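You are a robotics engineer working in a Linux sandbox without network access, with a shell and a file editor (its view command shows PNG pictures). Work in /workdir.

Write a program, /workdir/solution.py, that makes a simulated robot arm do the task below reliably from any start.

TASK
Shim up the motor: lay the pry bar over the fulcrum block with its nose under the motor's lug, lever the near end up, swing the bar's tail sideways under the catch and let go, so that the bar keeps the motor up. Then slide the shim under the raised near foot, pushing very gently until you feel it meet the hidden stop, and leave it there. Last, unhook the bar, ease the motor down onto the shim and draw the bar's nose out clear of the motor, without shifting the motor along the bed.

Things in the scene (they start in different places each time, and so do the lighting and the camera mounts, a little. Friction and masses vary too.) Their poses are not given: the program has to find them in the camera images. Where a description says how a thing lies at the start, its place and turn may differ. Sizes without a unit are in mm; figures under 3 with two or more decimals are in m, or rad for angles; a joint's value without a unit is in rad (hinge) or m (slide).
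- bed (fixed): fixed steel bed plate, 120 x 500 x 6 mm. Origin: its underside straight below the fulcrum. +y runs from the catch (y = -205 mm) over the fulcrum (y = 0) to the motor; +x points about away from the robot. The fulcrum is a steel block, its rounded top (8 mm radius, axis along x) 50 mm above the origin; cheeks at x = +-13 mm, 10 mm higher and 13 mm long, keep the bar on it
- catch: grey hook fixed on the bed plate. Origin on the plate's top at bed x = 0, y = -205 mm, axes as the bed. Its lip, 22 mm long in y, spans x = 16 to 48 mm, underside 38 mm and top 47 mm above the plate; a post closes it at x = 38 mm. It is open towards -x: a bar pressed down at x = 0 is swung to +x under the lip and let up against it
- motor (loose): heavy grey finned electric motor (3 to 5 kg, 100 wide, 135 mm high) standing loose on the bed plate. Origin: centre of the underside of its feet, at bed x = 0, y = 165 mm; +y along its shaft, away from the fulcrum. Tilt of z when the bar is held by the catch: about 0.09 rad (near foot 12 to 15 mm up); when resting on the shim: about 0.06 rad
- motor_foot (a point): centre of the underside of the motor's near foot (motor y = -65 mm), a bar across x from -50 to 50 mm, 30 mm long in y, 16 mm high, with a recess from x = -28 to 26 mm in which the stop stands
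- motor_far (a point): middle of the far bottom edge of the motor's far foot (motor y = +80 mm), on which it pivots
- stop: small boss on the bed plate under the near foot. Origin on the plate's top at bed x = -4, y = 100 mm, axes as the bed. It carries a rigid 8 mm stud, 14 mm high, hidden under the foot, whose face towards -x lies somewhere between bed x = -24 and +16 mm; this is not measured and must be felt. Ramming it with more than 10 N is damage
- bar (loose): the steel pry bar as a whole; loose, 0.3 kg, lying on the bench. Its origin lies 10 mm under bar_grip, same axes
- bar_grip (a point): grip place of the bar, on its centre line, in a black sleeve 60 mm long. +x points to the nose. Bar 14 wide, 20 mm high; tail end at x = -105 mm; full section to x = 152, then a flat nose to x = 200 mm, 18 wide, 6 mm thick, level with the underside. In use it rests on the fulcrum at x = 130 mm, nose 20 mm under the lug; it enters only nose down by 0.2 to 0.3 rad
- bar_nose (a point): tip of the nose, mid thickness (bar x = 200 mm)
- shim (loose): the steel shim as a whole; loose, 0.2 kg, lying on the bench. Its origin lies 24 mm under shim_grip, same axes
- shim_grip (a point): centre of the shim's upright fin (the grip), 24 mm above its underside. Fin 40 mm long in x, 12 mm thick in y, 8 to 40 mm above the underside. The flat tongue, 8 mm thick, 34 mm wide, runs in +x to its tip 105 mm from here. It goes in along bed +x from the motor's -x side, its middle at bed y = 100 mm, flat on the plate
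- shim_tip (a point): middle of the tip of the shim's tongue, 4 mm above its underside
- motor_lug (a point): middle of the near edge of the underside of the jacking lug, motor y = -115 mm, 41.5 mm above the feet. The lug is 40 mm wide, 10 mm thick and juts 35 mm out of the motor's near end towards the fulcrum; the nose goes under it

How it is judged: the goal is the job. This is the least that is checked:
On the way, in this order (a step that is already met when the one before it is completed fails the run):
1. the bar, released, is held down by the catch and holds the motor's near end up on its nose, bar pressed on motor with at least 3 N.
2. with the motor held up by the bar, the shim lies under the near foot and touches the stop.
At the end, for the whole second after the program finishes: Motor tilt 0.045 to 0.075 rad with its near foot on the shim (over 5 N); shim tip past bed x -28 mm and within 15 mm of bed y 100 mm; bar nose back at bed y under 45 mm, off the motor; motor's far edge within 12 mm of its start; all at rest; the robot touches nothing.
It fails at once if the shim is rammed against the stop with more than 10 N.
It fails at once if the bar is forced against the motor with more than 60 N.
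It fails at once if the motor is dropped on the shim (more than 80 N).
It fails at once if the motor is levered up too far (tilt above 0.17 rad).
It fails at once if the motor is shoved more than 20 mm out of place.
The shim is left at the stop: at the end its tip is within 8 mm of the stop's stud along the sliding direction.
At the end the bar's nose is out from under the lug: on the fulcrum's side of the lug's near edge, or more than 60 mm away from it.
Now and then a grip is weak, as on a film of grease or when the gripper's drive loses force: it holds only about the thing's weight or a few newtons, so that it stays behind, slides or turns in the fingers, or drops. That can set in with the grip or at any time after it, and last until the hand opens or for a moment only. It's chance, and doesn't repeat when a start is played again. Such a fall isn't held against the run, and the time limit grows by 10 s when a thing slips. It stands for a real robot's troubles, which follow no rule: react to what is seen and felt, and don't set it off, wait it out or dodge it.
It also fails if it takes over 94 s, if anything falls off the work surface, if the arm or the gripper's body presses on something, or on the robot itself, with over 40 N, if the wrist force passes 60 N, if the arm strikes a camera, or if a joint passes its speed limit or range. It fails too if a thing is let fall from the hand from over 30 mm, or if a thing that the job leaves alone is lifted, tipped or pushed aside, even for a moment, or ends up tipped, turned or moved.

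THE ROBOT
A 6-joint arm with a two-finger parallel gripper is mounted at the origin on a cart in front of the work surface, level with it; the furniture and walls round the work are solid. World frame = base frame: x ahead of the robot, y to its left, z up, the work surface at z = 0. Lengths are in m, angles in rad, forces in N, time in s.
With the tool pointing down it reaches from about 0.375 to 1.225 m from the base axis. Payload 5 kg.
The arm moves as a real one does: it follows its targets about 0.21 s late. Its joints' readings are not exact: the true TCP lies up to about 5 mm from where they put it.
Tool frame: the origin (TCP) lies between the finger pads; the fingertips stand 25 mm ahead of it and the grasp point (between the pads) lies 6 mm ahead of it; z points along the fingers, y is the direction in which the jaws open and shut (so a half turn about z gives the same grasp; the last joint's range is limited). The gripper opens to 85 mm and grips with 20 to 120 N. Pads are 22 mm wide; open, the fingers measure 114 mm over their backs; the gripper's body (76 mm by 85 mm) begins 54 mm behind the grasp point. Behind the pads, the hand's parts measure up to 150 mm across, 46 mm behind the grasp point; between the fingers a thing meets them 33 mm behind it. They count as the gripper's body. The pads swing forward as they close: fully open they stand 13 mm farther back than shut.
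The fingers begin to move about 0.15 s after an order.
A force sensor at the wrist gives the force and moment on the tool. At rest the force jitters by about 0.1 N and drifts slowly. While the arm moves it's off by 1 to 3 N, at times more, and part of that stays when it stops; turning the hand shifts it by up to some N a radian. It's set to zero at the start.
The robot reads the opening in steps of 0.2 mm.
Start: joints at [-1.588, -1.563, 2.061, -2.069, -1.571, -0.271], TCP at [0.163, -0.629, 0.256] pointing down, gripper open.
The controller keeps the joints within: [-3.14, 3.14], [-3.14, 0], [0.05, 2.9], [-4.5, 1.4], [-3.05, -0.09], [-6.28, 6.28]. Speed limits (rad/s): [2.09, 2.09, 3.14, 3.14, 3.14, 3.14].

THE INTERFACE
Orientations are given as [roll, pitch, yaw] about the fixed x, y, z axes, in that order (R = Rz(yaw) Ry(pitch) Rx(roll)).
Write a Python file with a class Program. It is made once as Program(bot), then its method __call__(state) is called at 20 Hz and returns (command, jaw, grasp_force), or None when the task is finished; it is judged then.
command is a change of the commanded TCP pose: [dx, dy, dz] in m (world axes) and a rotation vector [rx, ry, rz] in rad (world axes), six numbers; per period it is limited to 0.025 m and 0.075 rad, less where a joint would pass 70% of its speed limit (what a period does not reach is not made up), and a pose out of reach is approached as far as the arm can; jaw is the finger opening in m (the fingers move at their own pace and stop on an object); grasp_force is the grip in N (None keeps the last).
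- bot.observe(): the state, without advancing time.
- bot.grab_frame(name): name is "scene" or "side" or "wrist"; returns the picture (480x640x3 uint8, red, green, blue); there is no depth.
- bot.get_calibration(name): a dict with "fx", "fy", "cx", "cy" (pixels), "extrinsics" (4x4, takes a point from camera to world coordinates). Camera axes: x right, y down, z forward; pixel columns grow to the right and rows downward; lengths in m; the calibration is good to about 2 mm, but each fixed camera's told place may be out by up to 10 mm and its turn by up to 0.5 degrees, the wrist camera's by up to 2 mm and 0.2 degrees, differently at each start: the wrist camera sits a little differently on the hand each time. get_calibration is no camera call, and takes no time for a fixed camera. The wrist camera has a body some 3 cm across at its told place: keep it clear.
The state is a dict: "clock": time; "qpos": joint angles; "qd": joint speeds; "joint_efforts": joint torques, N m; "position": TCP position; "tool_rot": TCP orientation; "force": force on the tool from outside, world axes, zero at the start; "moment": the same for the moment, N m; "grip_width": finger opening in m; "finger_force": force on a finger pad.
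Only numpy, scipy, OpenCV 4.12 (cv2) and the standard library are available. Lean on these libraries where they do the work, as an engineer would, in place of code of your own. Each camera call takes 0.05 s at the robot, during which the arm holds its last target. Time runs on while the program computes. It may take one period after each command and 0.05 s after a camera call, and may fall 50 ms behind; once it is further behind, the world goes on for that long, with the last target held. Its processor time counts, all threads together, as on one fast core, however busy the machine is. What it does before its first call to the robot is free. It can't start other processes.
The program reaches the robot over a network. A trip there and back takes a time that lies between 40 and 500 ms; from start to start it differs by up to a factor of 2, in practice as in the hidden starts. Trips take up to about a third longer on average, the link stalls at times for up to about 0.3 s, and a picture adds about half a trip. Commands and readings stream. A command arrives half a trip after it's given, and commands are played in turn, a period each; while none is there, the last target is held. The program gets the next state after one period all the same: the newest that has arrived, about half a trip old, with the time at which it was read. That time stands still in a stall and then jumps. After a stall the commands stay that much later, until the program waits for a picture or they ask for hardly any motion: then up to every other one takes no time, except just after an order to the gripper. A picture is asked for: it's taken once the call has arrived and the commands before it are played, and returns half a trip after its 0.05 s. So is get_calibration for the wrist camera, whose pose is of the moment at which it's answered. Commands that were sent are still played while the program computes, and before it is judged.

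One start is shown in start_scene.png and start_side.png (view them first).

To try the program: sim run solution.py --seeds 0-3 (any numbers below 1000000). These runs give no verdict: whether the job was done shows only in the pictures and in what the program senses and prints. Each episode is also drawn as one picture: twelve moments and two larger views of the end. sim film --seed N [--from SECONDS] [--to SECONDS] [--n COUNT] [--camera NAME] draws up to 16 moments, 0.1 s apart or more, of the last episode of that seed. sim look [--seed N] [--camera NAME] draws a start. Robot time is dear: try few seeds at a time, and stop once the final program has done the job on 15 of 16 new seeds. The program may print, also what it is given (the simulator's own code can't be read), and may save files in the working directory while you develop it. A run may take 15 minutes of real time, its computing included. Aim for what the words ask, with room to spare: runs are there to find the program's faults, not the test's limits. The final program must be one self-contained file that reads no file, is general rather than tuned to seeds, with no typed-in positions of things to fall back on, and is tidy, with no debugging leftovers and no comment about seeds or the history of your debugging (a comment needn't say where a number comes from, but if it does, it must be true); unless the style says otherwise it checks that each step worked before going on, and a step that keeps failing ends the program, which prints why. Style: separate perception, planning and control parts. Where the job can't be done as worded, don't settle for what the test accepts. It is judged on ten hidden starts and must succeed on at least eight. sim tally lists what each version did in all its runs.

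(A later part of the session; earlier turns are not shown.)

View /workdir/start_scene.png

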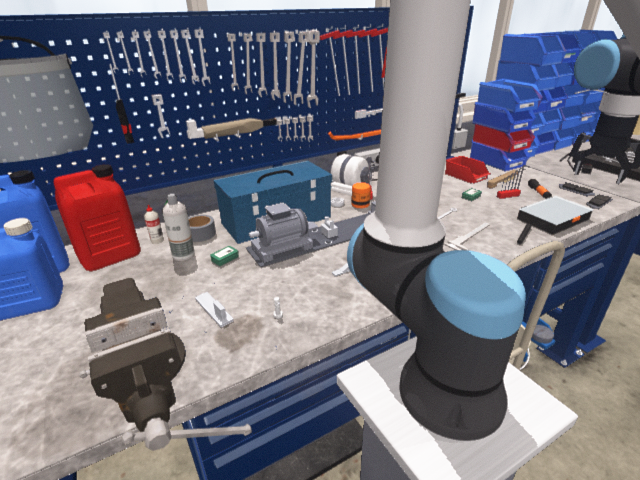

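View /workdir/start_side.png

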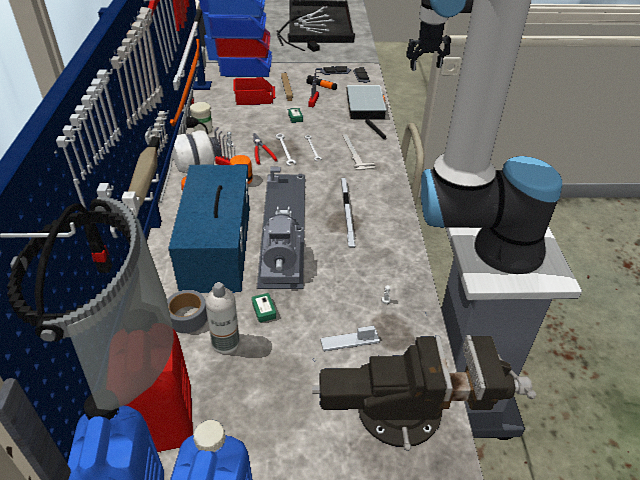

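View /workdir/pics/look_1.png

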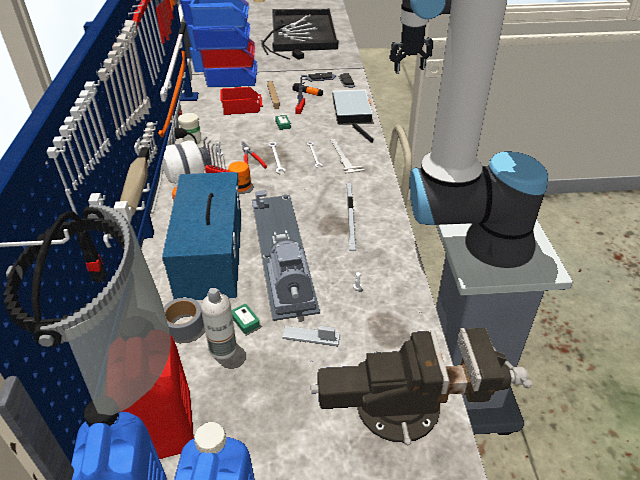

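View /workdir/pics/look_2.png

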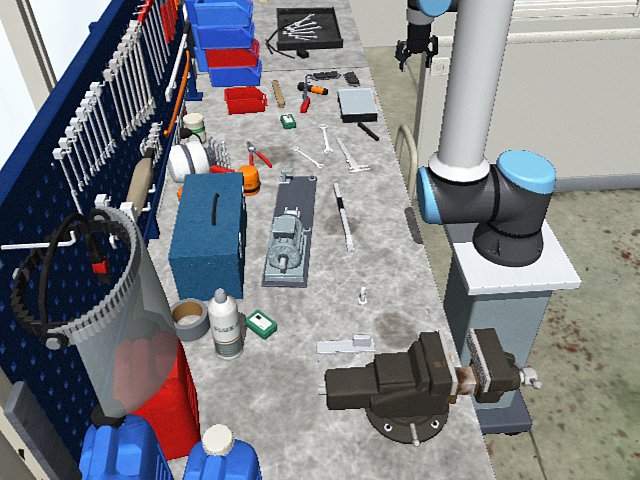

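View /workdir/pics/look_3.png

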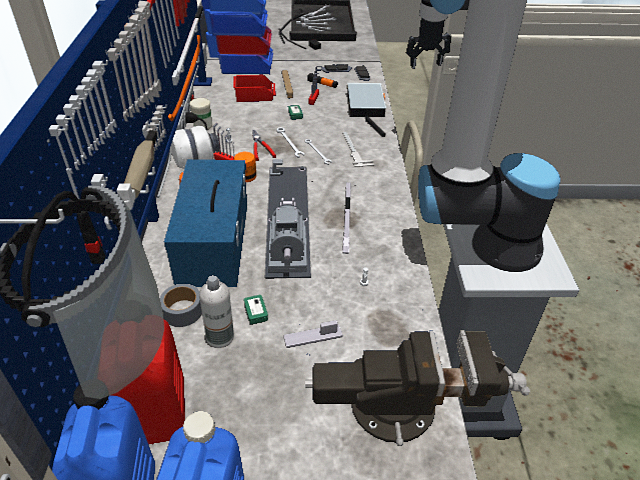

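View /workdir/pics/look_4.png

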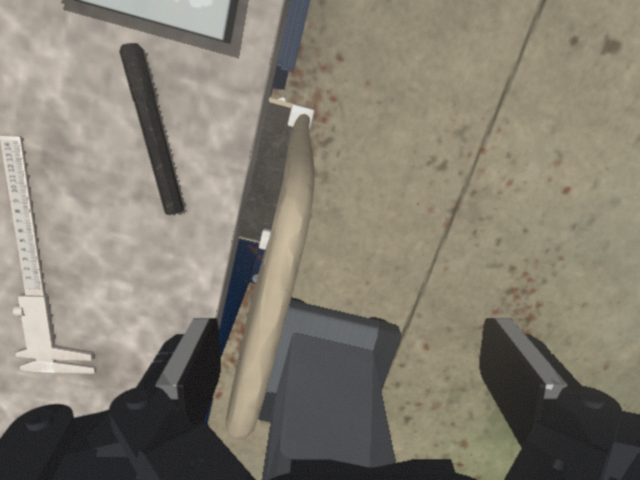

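```bash
cd /workdir; mkdir -p dev data; cat > dev/probe0.py <<'E'
import numpy as np
np.set_printoptions(precision=4,suppress=True,linewidth=150)
class Program:
    def __init__(s,bot):
        s.bot=bot
        print(bot.observe())
        for n in ['scene','side','wrist']:
            print(n,bot.get_calibration(n)); print(bot.observe()['clock'])
        s.k=0
    def __call__(s,st):
        print(st['clock']); s.k+=1
        if s.k>3: return None
        return [0]*6,0.085,None
E
sim run dev/probe0.py --seeds 0; for s in 4 5 6 7 8 9 10 11 12 13 14 15; do sim look --seed $s --camera side; done; ls pics
```

```text
seed 0: ran (1.52 s)
  peaks (forces smoothed over 0.04 s; joint_speed as a share of its limit): {'wrist_N': 0.03, 'joint_speed': 0.0}
  printed:
    {'clock': 0.0, 'qpos': array([-1.588 , -1.5633,  2.0612, -2.0688, -1.5708, -0.271 ]), 'qd': array([ 0.0018, -0.0009, -0.0027, -0.0017, -0.0022, -0.0001]), 'joint_efforts': array([  0.003 , -42.2914, -41.3649,  -4.1185,  -0.003 ,   0.0021]), 'position': array([ 0.1632, -0.6292,  0.2563]), 'tool_rot': array([ 3.1416, -0.0001, -1.317 ]), 'force': array([0., 0., 0.]), 'moment': array([-0.0001, -0.0008,  0.0005]), 'finger_force': 0.0, 'grip_width': 0.085484}
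    scene {'fx': 398.782707355223, 'fy': 398.782707355223, 'cx': 317.40458039137445, 'cy': 241.2928379746516, 'extrinsics': array([[-0.4933, -0.4428,  0.7487, -0.3247],
           [-0.8694,  0.2771, -0.409 ,  0.4241],
           [-0.0263, -0.8527, -0.5217,  0.6226],
           [ 0.    ,  0.    ,  0.    ,  1.    ]])}
    0.0
    side {'fx': 558.4044863165118, 'fy': 558.4044863165118, 'cx': 321.79831338212983, 'cy': 235.62248978597378, 'extrinsics': array([[-0.9983,  0.0428, -0.0404,  0.5629],
           [ 0.0584,  0.6435, -0.7632,  1.1404],
           [-0.0067, -0.7642, -0.6449,  1.0313],
           [ 0.    ,  0.    ,  0.    ,  1.    ]])}
    0.0
    wrist {'fx': 447.93107287335584, 'fy': 447.93107287335584, 'cx': 320.6593563603599, 'cy': 234.34972452792644, 'extrinsics': array([[-0.968 , -0.2392, -0.0756,  0.1928],
           [-0.2508,  0.9239,  0.289 , -0.7009],
           [ 0.0007,  0.2987, -0.9543,  0.3737],
           [ 0.    ,  0.    ,  0.    ,  1.    ]])}
    0.0333
    0.0333
    0.075
    0.1333
    0.1833
seed 0 drawn, picture: /workdir/pics/film_1_0.png
1 run
picture: /workdir/pics/look_5.png
picture: /workdir/pics/look_6.png
picture: /workdir/pics/look_7.png
picture: /workdir/pics/look_8.png
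picture: /workdir/pics/look_9.png
picture: /workdir/pics/look_10.png
picture: /workdir/pics/look_11.png
picture: /workdir/pics/look_12.png
picture: /workdir/pics/look_13.png
picture: /workdir/pics/look_14.png
picture: /workdir/pics/look_15.png
picture: /workdir/pics/look_16.png
film_1_0.png
look_1.png
look_10.png
look_11.png
look_12.png
look_13.png
look_14.png
look_15.png
look_16.png
look_2.png
look_3.png
look_4.png
look_5.png
look_6.png
look_7.png
look_8.png
look_9.png
```

```bash
cd /workdir; python3 -c "
import cv2,numpy as np
im=[cv2.resize(cv2.imread(f'pics/look_{i}.png')[120:400,180:460],None,fx=1.5,fy=1.5) for i in range(5,17)]
cv2.imwrite('data/m.png',np.vstack([np.hstack(im[i:i+4]) for i in (0,4,8)]))"
```

View /workdir/data/m.png

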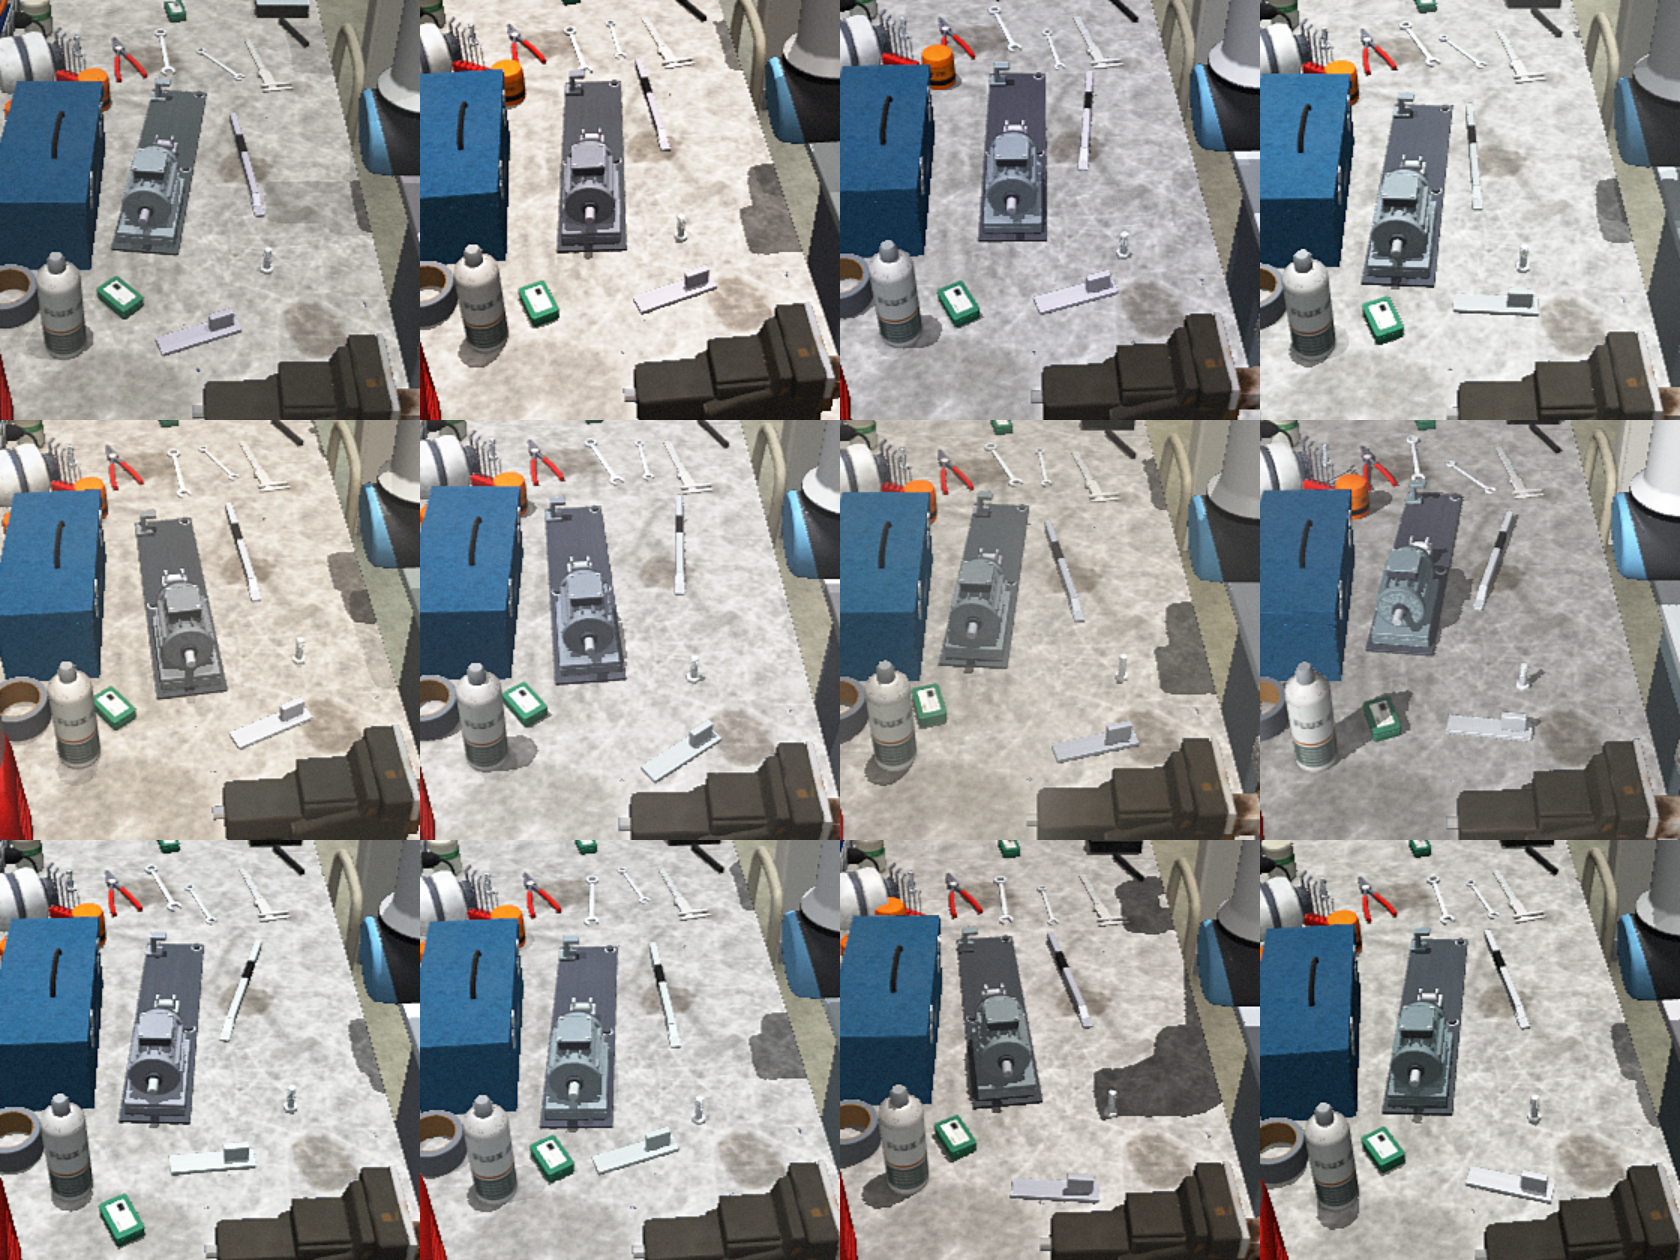

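```bash
cd /workdir; python3 -c "
import numpy as np
T=np.array([[-0.9983,  0.0428, -0.0404,  0.5629],[ 0.0584,  0.6435, -0.7632,  1.1404],[-0.0067, -0.7642, -0.6449,  1.0313]])
def bp(u,v,z=0):
    d=T[:,:3]@[(u-321.8)/558.4,(v-235.6)/558.4,1]; return (T[:,3]+d*(z-T[2,3])/d[2]).round(3)
for n,p in dict(b1=(258,287),b2=(304,288),b3=(304,175),tail=(344,179),nose=(352,246),tip=(321,345),back=(380,339),bolt=(386,301),box1=(243,289),box2=(250,195),vise=(400,400),bottle=(226,348),green=(264,310)).items(): print(n,bp(*p))
for z in (.08,.1,.12,.14):print(bp(241,252,z))
"
```

View /workdir/pics/film_1_0.png

```text
b1 [0.675 0.115 0.   ]
b2 [0.556 0.126 0.   ]
b3 [ 0.539 -0.392  0.   ]
tail [ 0.41 -0.36  0.  ]
nose [ 0.417 -0.029  0.   ]
tip [0.523 0.313 0.   ]
back [0.384 0.305 0.   ]
bolt [0.352 0.185 0.   ]
box1 [0.713 0.119 0.   ]
box2 [ 0.712 -0.292  0.   ]
vise [0.364 0.471 0.   ]
bottle [0.743 0.308 0.   ]
green [0.658 0.196 0.   ]
[0.713 0.066 0.08 ]
[0.71  0.088 0.1  ]
[0.707 0.111 0.12 ]
[0.704 0.134 0.14 ]
```

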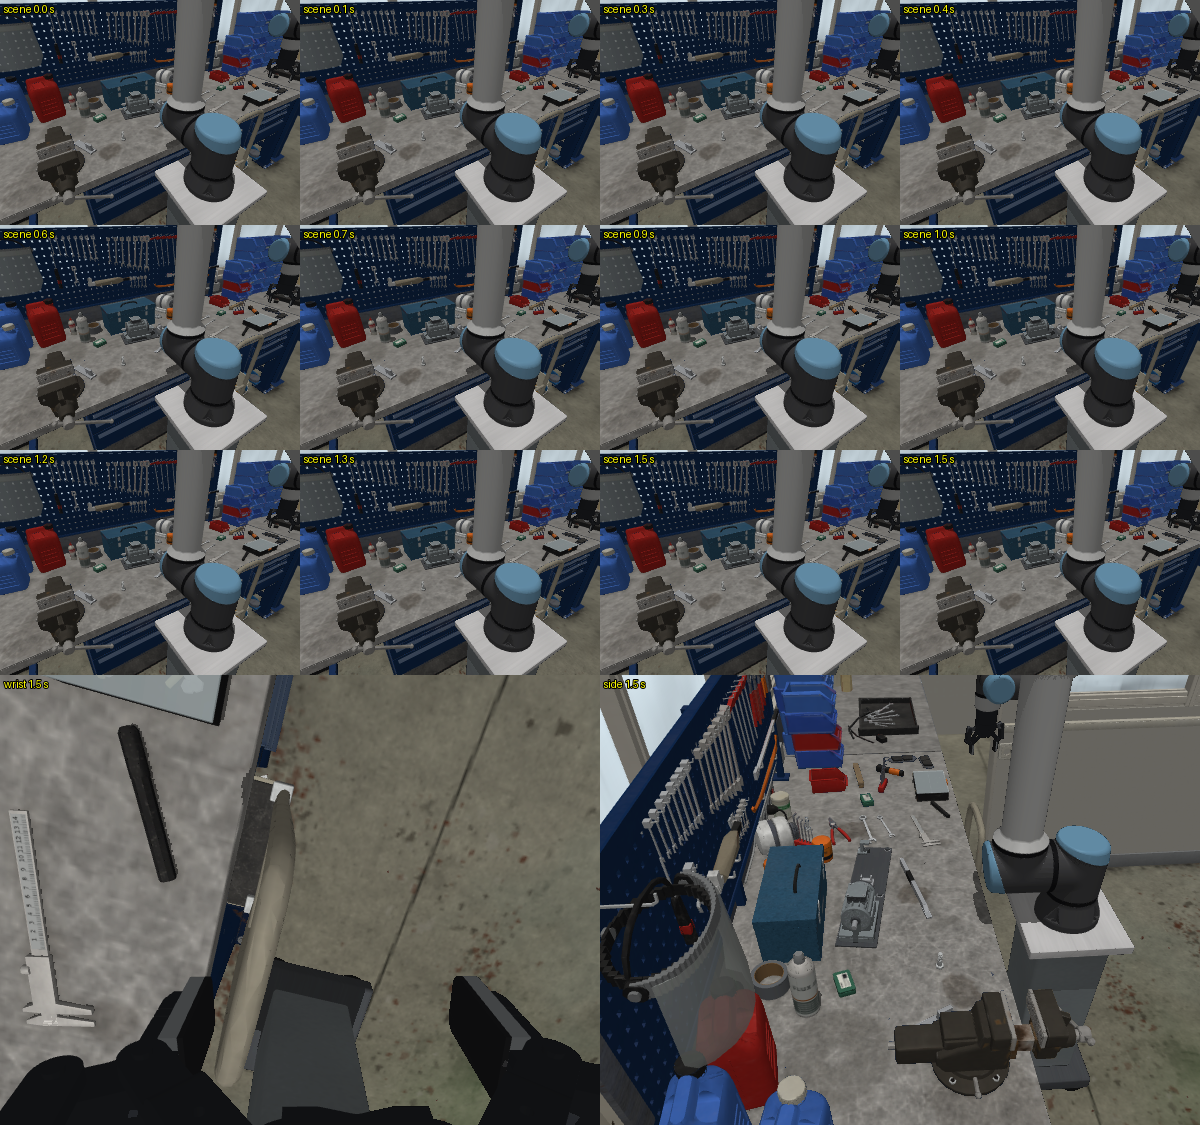

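```bash
cd /workdir; cat > dev/probe1.py <<'E'
import numpy as np, pickle, cv2
from scipy.spatial.transform import Rotation as Rot
np.set_printoptions(precision=4,suppress=True,linewidth=150)
def down(yaw,pitch=0): return Rot.from_euler('xyz',[np.pi,pitch,yaw])
class Program:
    def __init__(s,bot):
        s.bot=bot; s.st=bot.observe(); s.p=s.st['position'].copy(); s.R=Rot.from_euler('xyz',s.st['tool_rot'])
        s.jaw=.085; s.log=[]; s.shots=[]; s.g=s.run()
    def step(s,p,R):
        c=np.r_[p-s.p,(R*s.R.inv()).as_rotvec()]; s.p=p; s.R=R
        yield c
    def move(s,p,R,v=.3):
        p=np.array(p,float);p0=s.p;R0=s.R;w=(R*R0.inv()).as_rotvec()
        n=int(max(np.linalg.norm(p-p0)/v,np.linalg.norm(w)/1.0,.4)*1.5*20)+1
        for i in range(1,n+1):
            u=i/n;u=u*u*(3-2*u)
            yield from s.step(p0+u*(p-p0),Rot.from_rotvec(u*w)*R0)
    def wait(s,t):
        for i in range(int(t*20)): yield np.zeros(6)
    def shot(s,n):
        t=s.bot.observe()['clock']
        im=s.bot.grab_frame(n);t1=s.bot.observe()['clock'];c=s.bot.get_calibration(n);st=s.bot.observe()
        print(n,t,t1,st['clock'],st['position']-s.p,st['force'])
        s.shots.append(dict(name=n,im=im,cal=c,st=st))
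    def run(s):
        s.shot('side');s.shot('scene')
        for p,R in [([.42,-.15,.25],down(-np.pi/2)),([.6,-.18,.25],down(-np.pi/2)),([.59,-.22,.16],down(-np.pi/2)),([.59,-.17,.12],down(-np.pi/2)),([.5,-.12,.16],down(-np.pi,.3)),([.5,-.3,.14],down(-np.pi,.3)),([.48,0,.14],down(-np.pi,.3)),([.47,.3,.2],down(-np.pi)),([.47,.3,.1],down(-np.pi))]:
            yield from s.move(p,R); yield from s.wait(.7); s.shot('wrist')
        s.jaw=0
        yield from s.move([.47,.15,.1],down(-np.pi))
        yield from s.move([.47,.15,.036],down(-np.pi)); yield from s.wait(.7);s.shot('wrist');s.shot('side');s.shot('scene')
        f0=s.st['force']
        while s.st['force'][2]-f0[2]<5 and s.p[2]>.01: yield from s.step(s.p-[0,0,.00015],s.R)
        yield from s.wait(1)
        yield from s.move([.47,.15,.1],down(-np.pi))
    def __call__(s,st):
        s.st=st
        try: c=next(s.g)
        except StopIteration:
            pickle.dump((s.log,s.shots),open('/workdir/data/p1.pkl','wb')); return None
        s.log.append((st,s.p.copy()))
        return c,s.jaw,60
E
sim run dev/probe1.py --seeds 0; python3 -c "
import pickle,cv2,numpy as np
log,sh=pickle.load(open('data/p1.pkl','rb'))
im=[s['im'][...,::-1] for s in sh]
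for i,m in enumerate(im): cv2.imwrite(f'data/p1_{i}.png',cv2.resize(m,None,fx=2,fy=2,interpolation=cv2.INTER_CUBIC))
cv2.imwrite('data/m.png',np.vstack([np.hstack(im[i:i+3]) for i in (2,5,8,11)]))"
```

View /workdir/data/m.png

```text
seed 0: stopped at 26.84 s: the force at the wrist passed 60 N (26.84 s)
  peaks (forces smoothed over 0.04 s; joint_speed as a share of its limit): {'wrist_N': 60.12, 'joint_speed': 0.33}
  printed:
    side 0.0 0.1 0.1 [-0. -0.  0.] [-0.0111 -0.0626  0.0426]
    scene 0.1 0.2083 0.2083 [ 0. -0.  0.] [-0.0161  0.0113  0.0289]
    wrist 3.6667 3.7917 3.8333 [-0. -0. -0.] [-0.1765 -0.1072 -0.0281]
    wrist 5.4833 5.6083 5.6583 [-0. -0.  0.] [ 0.1171  0.005  -0.1063]
    wrist 7.0 7.1417 7.175 [0. 0. 0.] [-0.0615  0.275  -0.0718]
    wrist 8.5333 8.6667 8.7083 [-0. -0.  0.] [ 0.0362 -0.1949  0.1884]
    wrist 11.8083 11.9667 12.025 [ 0. -0. -0.] [ 0.4728 -0.8334  0.0115]
    wrist 13.6833 13.8083 13.8583 [0. 0. 0.] [ 0.198  -0.7077  0.1115]
    wrist 16.1 16.2333 16.275 [ 0. -0.  0.] [ 0.3413 -0.7682  0.17  ]
    wrist 18.525 18.6833 18.725 [ 0. -0. -0.] [ 0.38   -0.9407  0.0087]
    wrist 20.0667 20.2 20.25 [ 0. -0.  0.] [ 0.336  -0.6653  0.1882]
    wrist 22.4 22.6 22.65 [0. 0. 0.] [ 0.3918 -0.7472  0.1182]
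    side 22.65 22.775 22.775 [0. 0. 0.] [ 0.4115 -0.7167 -0.0317]
    scene 22.775 22.875 22.875 [0. 0. 0.] [ 0.2968 -0.5925  0.1519]
seed 0 drawn, picture: /workdir/pics/film_2_0.png
1 run
Traceback (most recent call last):
  File "<string>", line 3, in <module>
    log,sh=pickle.load(open('data/p1.pkl','rb'))
                       ~~~~^^^^^^^^^^^^^^^^^^^^
FileNotFoundError: [Errno 2] No such file or directory: 'data/p1.pkl'
```

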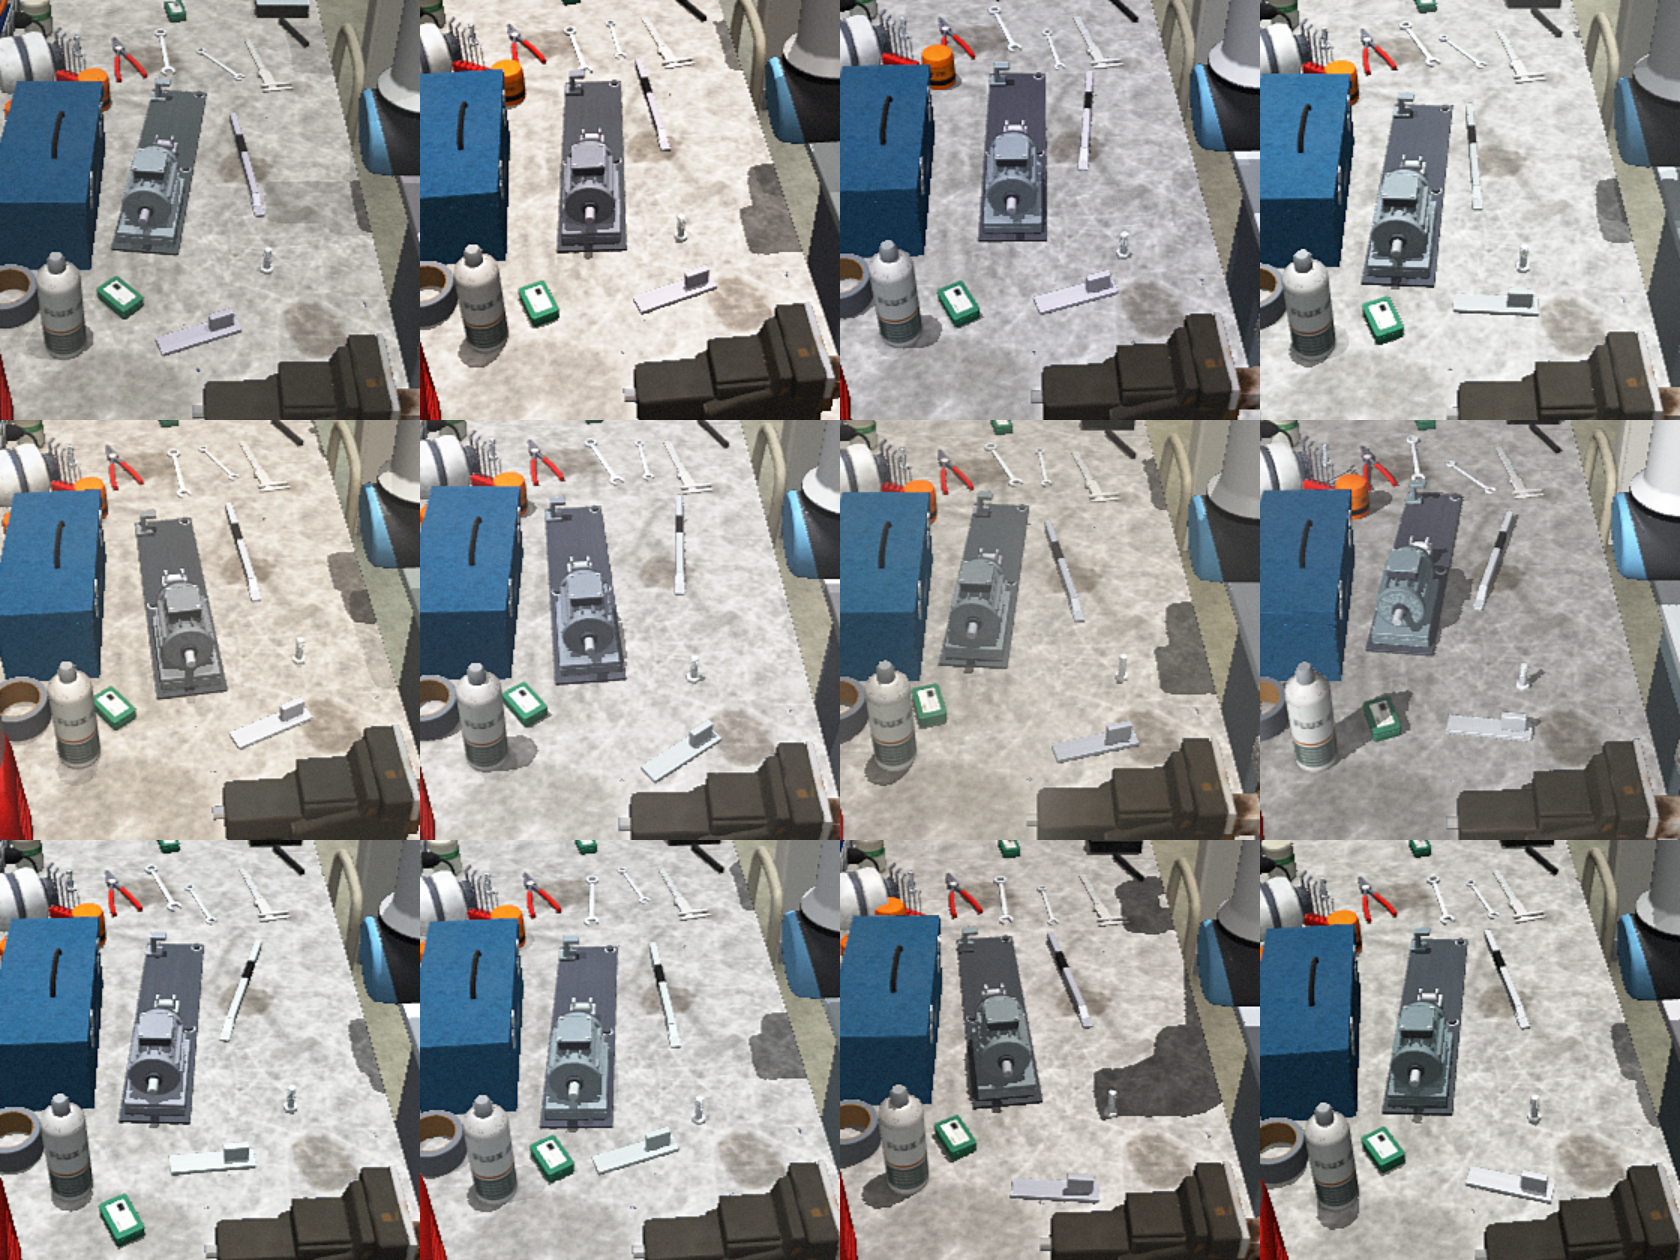

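```bash
cd /workdir; python3 - <<'E'
s=open('dev/probe1.py').read()
s=s.replace("""        f0=s.st['force']
""","""        pickle.dump((s.log,s.shots),open('/workdir/data/p1.pkl','wb'))
        yield from s.move([.47,.15,.028],down(-np.pi)); yield from s.wait(.7)
        f0=s.st['force']
""").replace("<5 and s.p[2]>.01: yield from s.step(s.p-[0,0,.00015],s.R)","<3 and s.p[2]>.01: yield from s.step(s.p-[0,0,.00007],s.R)\n        yield from s.step(s.p+[0,0,.002],s.R)")
open('dev/probe1.py','w').write(s)
E
sim run dev/probe1.py --seeds 0|head -3; python3 -c "
import pickle,cv2,numpy as np
np.set_printoptions(precision=2,suppress=True,linewidth=150)
log,sh=pickle.load(open('data/p1.pkl','rb'))
im=[s['im'][...,::-1] for s in sh]
for i,m in enumerate(im): cv2.imwrite(f'data/p1_{i}.png',cv2.resize(m,None,fx=2,fy=2,interpolation=cv2.INTER_CUBIC))
cv2.imwrite('data/m.png',np.vstack([np.hstack(im[i:i+3]) for i in (2,5,8,11)]))
for st,p in log[-125:-15]: print('%.3f'%st['clock'],p[2].round(5)*1e3,st['position']*1e3,st['force'],st['moment'],st['grip_width'])
"
```

View /workdir/data/m.png

```text
seed 0: ran (28.91 s)
  peaks (forces smoothed over 0.04 s; joint_speed as a share of its limit): {'wrist_N': 16.25, 'joint_speed': 0.33}
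  printed:
20.642 100.0 [470.23 279.93 100.05] [ 0.69 -0.3  -0.38] [ 0.13 -0.02  0.01] 0.058652
20.692 100.0 [470.39 270.71 100.09] [ 1.55  0.41 -0.98] [ 0.11 -0.02 -0.  ] 0.051084000000000004
20.742 100.0 [470.54 260.04 100.12] [-1.04 -0.23 -1.74] [ 0.08 -0.01  0.  ] 0.043516
20.792 100.0 [470.69 248.26 100.14] [-0.09 -1.07  0.01] [ 0.03 -0.01  0.01] 0.035604000000000004
20.850 100.0 [470.83 233.63 100.16] [ 0.7  -0.97  1.06] [ 0.01 -0.02  0.  ] 0.026316000000000003
20.900 100.0 [470.92 220.77 100.17] [ 0.47 -1.01 -1.22] [-0.03 -0.01  0.01] 0.018404
20.942 100.0 [470.96 210.15 100.17] [-0.77 -2.53 -0.15] [-0.07 -0.02  0.  ] 0.011868
20.992 100.0 [470.95 197.89 100.16] [ 0.07 -2.36  0.06] [-0.1  -0.01  0.  ] 0.0043
21.050 98.91999999999999 [470.88 184.8  100.14] [-0.36 -1.53  0.05] [-0.14 -0.01 -0.01] 0.000172
21.092 95.92 [470.79 176.6  100.12] [ 1.45 -1.87 -0.2 ] [-0.16 -0.01  0.  ] 0.0
21.142 91.35 [470.69 168.41 100.12] [ 0.5  -0.92  0.26] [-0.19 -0.02  0.01] 0.0
21.200 85.55 [470.53 161.42 100.  ] [ 0.64 -2.13  0.92] [-0.17 -0.    0.01] 0.0
21.242 78.88000000000001 [470.43 157.97  99.6 ] [ 1.12 -1.65  0.66] [-0.13 -0.01  0.  ] 0.0
21.300 71.69 [470.37 154.73  98.18] [ 0.1  -0.47  0.36] [-0.11 -0.01 -0.01] 0.0
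21.350 64.31 [470.35 153.    95.81] [ 0.44 -1.17  1.05] [-0.08 -0.02 -0.  ] 0.0
21.400 57.12 [470.36 151.89  92.4 ] [ 0.46 -0.15  0.49] [-0.06 -0.01  0.  ] 0.0
21.442 50.45 [470.38 151.28  88.74] [-0.2  -0.94  1.16] [-0.04 -0.01  0.  ] 0.0
21.500 44.650000000000006 [470.41 150.74  82.56] [ 0.32 -0.8  -0.  ] [-0.04 -0.    0.02] 0.0
21.550 40.08 [470.32 150.46  76.46] [-0.9  -0.07  0.64] [-0.04 -0.01  0.01] 0.0
21.592 37.08 [470.37 150.31  71.15] [ 0.06 -0.28  0.04] [-0.03 -0.02  0.01] 0.0
21.650 36.0 [470.38 150.17  63.57] [0.18 0.36 0.07] [-0.03 -0.02  0.  ] 0.0
21.692 36.0 [470.34 150.1   58.32] [-0.25 -0.51  0.18] [-0.02 -0.    0.  ] 0.0
21.742 36.0 [470.35 150.05  52.56] [ 0.64 -0.4  -0.37] [-0.01 -0.03  0.  ] 0.0
21.792 36.0 [470.18 150.02  47.56] [ 0.28  0.02 -0.18] [-0.02 -0.    0.01] 0.0
21.842 36.0 [470.05 150.    43.7 ] [ 1.15 -0.5  -0.07] [-0.02 -0.01  0.  ] 0.0
21.883 36.0 [469.99 150.    41.36] [ 0.42 -0.87 -0.22] [-0.03 -0.01 -0.01] 0.0
21.950 36.0 [469.96 149.99  38.97] [ 0.42 -0.48 -0.14] [-0.02  0.   -0.01] 0.0
22.000 36.0 [469.95 150.    37.86] [ 0.17 -0.49  0.17] [-0.02 -0.02  0.01] 0.0
22.033 36.0 [469.96 149.99  37.36] [ 0.25 -0.58  0.16] [-0.01 -0.01  0.  ] 0.0
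22.092 36.0 [469.97 149.99  36.78] [ 0.4  -0.82  0.2 ] [-0.02 -0.02  0.  ] 0.0
22.142 36.0 [469.98 149.99  36.49] [ 0.58 -0.64  0.02] [-0.03 -0.01  0.02] 0.0
22.150 36.0 [469.98 149.99  36.45] [ 0.31 -0.64 -0.14] [-0.02 -0.02  0.01] 0.0
22.150 36.0 [469.98 149.99  36.45] [ 0.31 -0.64 -0.14] [-0.02 -0.02  0.01] 0.0
22.150 36.0 [469.98 149.99  36.45] [ 0.31 -0.64 -0.14] [-0.02 -0.02  0.01] 0.0
22.150 36.0 [469.98 149.99  36.45] [ 0.31 -0.64 -0.14] [-0.02 -0.02  0.01] 0.0
22.400 35.87 [470.   150.    36.04] [ 0.31 -0.62  0.09] [-0.02  0.    0.01] 0.0
22.933 35.49 [470. 150.  36.] [ 0.4  -0.58  0.07] [-0.03 -0.01  0.  ] 0.0
22.975 34.92 [470. 150.  36.] [ 0.48 -0.52  0.12] [-0.03 -0.01  0.  ] 0.0
23.033 34.19 [470.01 150.    35.99] [ 0.31 -0.65  0.15] [-0.03 -0.01  0.  ] 0.0
23.075 33.36 [470.01 150.    35.94] [ 0.38 -0.81  0.3 ] [-0.01 -0.01  0.01] 0.0
23.125 32.46 [470.02 150.    35.8 ] [ 0.27 -0.67  0.43] [-0.03 -0.01  0.01] 0.0
23.183 31.54 [470.03 150.    35.48] [ 0.05 -0.61 -0.03] [-0.02 -0.    0.01] 0.0
23.233 30.64 [470.03 150.    35.05] [ 0.22 -0.53  0.31] [-0.01 -0.01  0.01] 0.0
23.275 29.81 [470.03 150.    34.6 ] [ 0.26 -0.62  0.07] [-0.02 -0.01 -0.  ] 0.0
23.325 29.080000000000002 [470.03 150.    33.95] [ 0.34 -0.55  0.15] [-0.02 -0.02  0.02] 0.0
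23.383 28.51 [470.03 150.    33.07] [ 0.37 -0.78  0.2 ] [-0.01 -0.01  0.01] 0.0
23.433 28.13 [470.02 150.    32.27] [ 0.39 -0.61  0.45] [-0.02 -0.02  0.01] 0.0
23.475 28.0 [470.01 150.    31.59] [ 0.38 -0.97  0.07] [-0.02 -0.01  0.01] 0.0
23.533 28.0 [470.01 150.    30.68] [ 0.44 -0.34 -0.2 ] [-0.02 -0.02 -0.  ] 0.0
23.583 28.0 [470.   150.    29.96] [ 0.83 -0.66  0.03] [-0.03 -0.01  0.01] 0.0
23.633 28.0 [469.99 150.    29.36] [ 0.57 -0.77 -0.12] [-0.03  0.    0.  ] 0.0
23.675 28.0 [469.99 150.    28.97] [-0.2  -0.89  0.04] [-0.03 -0.02  0.01] 0.0
23.725 28.0 [469.98 150.    28.63] [ 0.24 -0.87  0.19] [-0.02 -0.01  0.  ] 0.0
23.783 28.0 [469.98 150.    28.37] [ 0.59 -0.71  0.24] [-0.02 -0.01  0.01] 0.0
23.808 28.0 [469.98 150.    28.29] [ 0.46 -0.76  0.04] [-0.02 -0.01  0.  ] 0.0
23.875 28.0 [469.99 150.    28.16] [ 0.39 -0.81  0.38] [-0.03 -0.02 -0.  ] 0.0
23.933 28.0 [470.   150.    28.09] [ 0.44 -0.8  -0.02] [-0.03 -0.02  0.01] 0.0
23.983 28.0 [470.   150.    28.06] [ 0.33 -0.84  0.11] [-0.02 -0.02 -0.  ] 0.0
24.033 28.0 [470.   150.    28.03] [ 0.32 -0.91 -0.05] [-0.02 -0.01  0.  ] 0.0
24.058 28.0 [470.   150.    28.03] [ 0.35 -0.81 -0.06] [-0.02 -0.01  0.01] 0.0
24.058 28.0 [470.   150.    28.03] [ 0.35 -0.81 -0.06] [-0.02 -0.01  0.01] 0.0
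24.058 28.0 [470.   150.    28.03] [ 0.35 -0.81 -0.06] [-0.02 -0.01  0.01] 0.0
24.058 27.93 [470.   150.    28.03] [ 0.35 -0.81 -0.06] [-0.02 -0.01  0.01] 0.0
24.058 27.86 [470.   150.    28.03] [ 0.35 -0.81 -0.06] [-0.02 -0.01  0.01] 0.0
24.333 27.79 [470.01 150.    28.  ] [ 0.45 -0.87  0.03] [-0.02 -0.01 -0.  ] 0.0
24.367 27.720000000000002 [470. 150.  28.] [ 0.36 -0.66  0.02] [-0.01 -0.01  0.01] 0.0
24.417 27.650000000000002 [470. 150.  28.] [ 0.38 -0.77  0.02] [-0.02 -0.01 -0.  ] 0.0
24.483 27.580000000000002 [470.01 150.    27.99] [ 0.41 -0.76 -0.15] [-0.01 -0.01  0.  ] 0.0
24.500 27.509999999999998 [470.   150.    27.98] [ 0.35 -0.94  0.01] [-0.04 -0.01 -0.  ] 0.0
24.575 27.439999999999998 [470.01 150.    27.9 ] [ 0.48 -0.76  0.01] [-0.02 -0.01  0.  ] 0.0
24.633 27.369999999999997 [470.01 150.    27.81] [ 0.38 -0.65 -0.09] [-0.02 -0.02  0.01] 0.0
24.683 27.3 [470.   150.    27.74] [ 0.27 -0.58  0.11] [-0.02 -0.    0.  ] 0.0
24.717 27.23 [470.01 150.    27.69] [ 0.17 -0.77 -0.02] [-0.02 -0.02  0.  ] 0.0
24.775 27.16 [470.   150.    27.61] [ 0.17 -0.68  0.12] [-0.03 -0.01  0.01] 0.0
24.833 27.09 [470.   150.    27.54] [ 0.23 -0.57  0.08] [-0.02 -0.01  0.  ] 0.0
24.883 27.02 [470.   150.    27.47] [ 0.38 -0.61  0.17] [-0.01 -0.01 -0.  ] 0.0
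24.933 26.950000000000003 [470.  150.   27.4] [ 0.25 -0.57  0.03] [-0.02 -0.01  0.  ] 0.0
24.967 26.880000000000003 [470.01 150.    27.36] [ 0.26 -0.6   0.12] [-0.02 -0.02  0.01] 0.0
25.025 26.810000000000002 [470.   150.    27.27] [ 0.42 -0.76 -0.04] [-0.03 -0.01  0.  ] 0.0
25.075 26.74 [470.01 150.    27.21] [ 0.4  -0.78  0.04] [-0.03 -0.01  0.  ] 0.0
25.125 26.669999999999998 [470.   150.    27.13] [ 0.3  -0.81  0.06] [-0.02 -0.    0.  ] 0.0
25.167 26.599999999999998 [470.   150.    27.08] [ 0.35 -0.73 -0.02] [-0.02 -0.02  0.  ] 0.0
25.233 26.53 [470.   150.    26.98] [ 0.46 -0.95  0.06] [-0.02 -0.01  0.  ] 0.0
25.275 26.46 [470.   150.    26.93] [ 0.29 -0.77  0.16] [-0.03 -0.    0.01] 0.0
25.333 26.39 [470.   150.    26.84] [ 0.21 -0.7   0.01] [-0.01 -0.01  0.  ] 0.0
25.383 26.32 [470.   150.    26.78] [ 0.27 -0.7  -0.08] [-0.02 -0.01  0.  ] 0.0
25.433 26.25 [470.   150.    26.71] [ 0.37 -0.67  0.12] [-0.03 -0.02  0.01] 0.0
25.475 26.18 [470.   150.    26.64] [ 0.49 -0.62 -0.02] [-0.02 -0.02  0.02] 0.0
25.525 26.110000000000003 [470.   150.    26.58] [ 0.45 -0.78 -0.01] [-0.03 -0.01 -0.01] 0.0
25.583 26.04 [470.   150.    26.49] [ 0.59 -0.75 -0.08] [-0.03 -0.01  0.01] 0.0
25.625 25.97 [470.01 150.    26.44] [ 0.21 -0.83  0.8 ] [-0.01  0.02  0.01] 0.0
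25.683 27.97 [470.02 150.    26.39] [-3.09 -0.77  7.33] [-0.06  0.97  0.  ] 0.0
25.725 27.97 [470.03 150.    26.37] [-4.71 -0.96 10.86] [-0.09  1.42 -0.  ] 0.0
25.775 27.97 [470.04 150.    26.34] [-6.4  -0.92 14.55] [-0.1   1.97  0.01] 0.0
25.783 27.97 [470.05 150.    26.34] [-6.66 -0.91 15.17] [-0.11  2.05 -0.01] 0.0
25.783 27.97 [470.05 150.    26.34] [-6.66 -0.91 15.17] [-0.11  2.05 -0.01] 0.0
25.783 27.97 [470.05 150.    26.34] [-6.66 -0.91 15.17] [-0.11  2.05 -0.01] 0.0
25.975 27.97 [470.01 150.    27.2 ] [ 0.12 -0.75  0.35] [-0.03 -0.02  0.  ] 0.0
26.033 27.97 [470.01 150.    27.49] [ 0.44 -0.88  0.42] [-0.02 -0.02  0.01] 0.0
26.083 27.97 [470.03 150.    27.67] [ 0.29 -0.77  0.4 ] [-0.02 -0.01 -0.01] 0.0
26.133 27.97 [470.02 150.    27.78] [ 0.42 -0.81  0.04] [-0.02 -0.01  0.01] 0.0
26.175 27.97 [470.01 150.    27.84] [ 0.43 -0.73  0.08] [-0.02 -0.01  0.01] 0.0
26.225 27.97 [470.01 150.    27.89] [ 0.39 -0.77  0.17] [-0.03 -0.01 -0.  ] 0.0
26.283 27.97 [470.01 150.    27.93] [ 0.36 -0.72  0.06] [-0.03 -0.01  0.  ] 0.0
26.333 27.97 [470.   150.    27.94] [ 0.45 -0.84  0.11] [-0.03 -0.01  0.01] 0.0
26.383 27.97 [470.   150.    27.95] [ 0.24 -0.89 -0.01] [-0.03 -0.02  0.01] 0.0
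26.425 27.97 [470.   150.    27.96] [ 0.38 -0.88 -0.03] [-0.02 -0.02  0.01] 0.0
26.475 27.97 [470.01 150.    27.97] [ 0.3  -0.88  0.07] [-0.03 -0.02  0.02] 0.0
26.525 27.97 [470.01 150.    27.97] [ 0.35 -0.71  0.15] [-0.03 -0.    0.  ] 0.0
26.575 27.97 [470.   150.    27.97] [ 0.44 -0.85  0.05] [-0.03 -0.01  0.  ] 0.0
```

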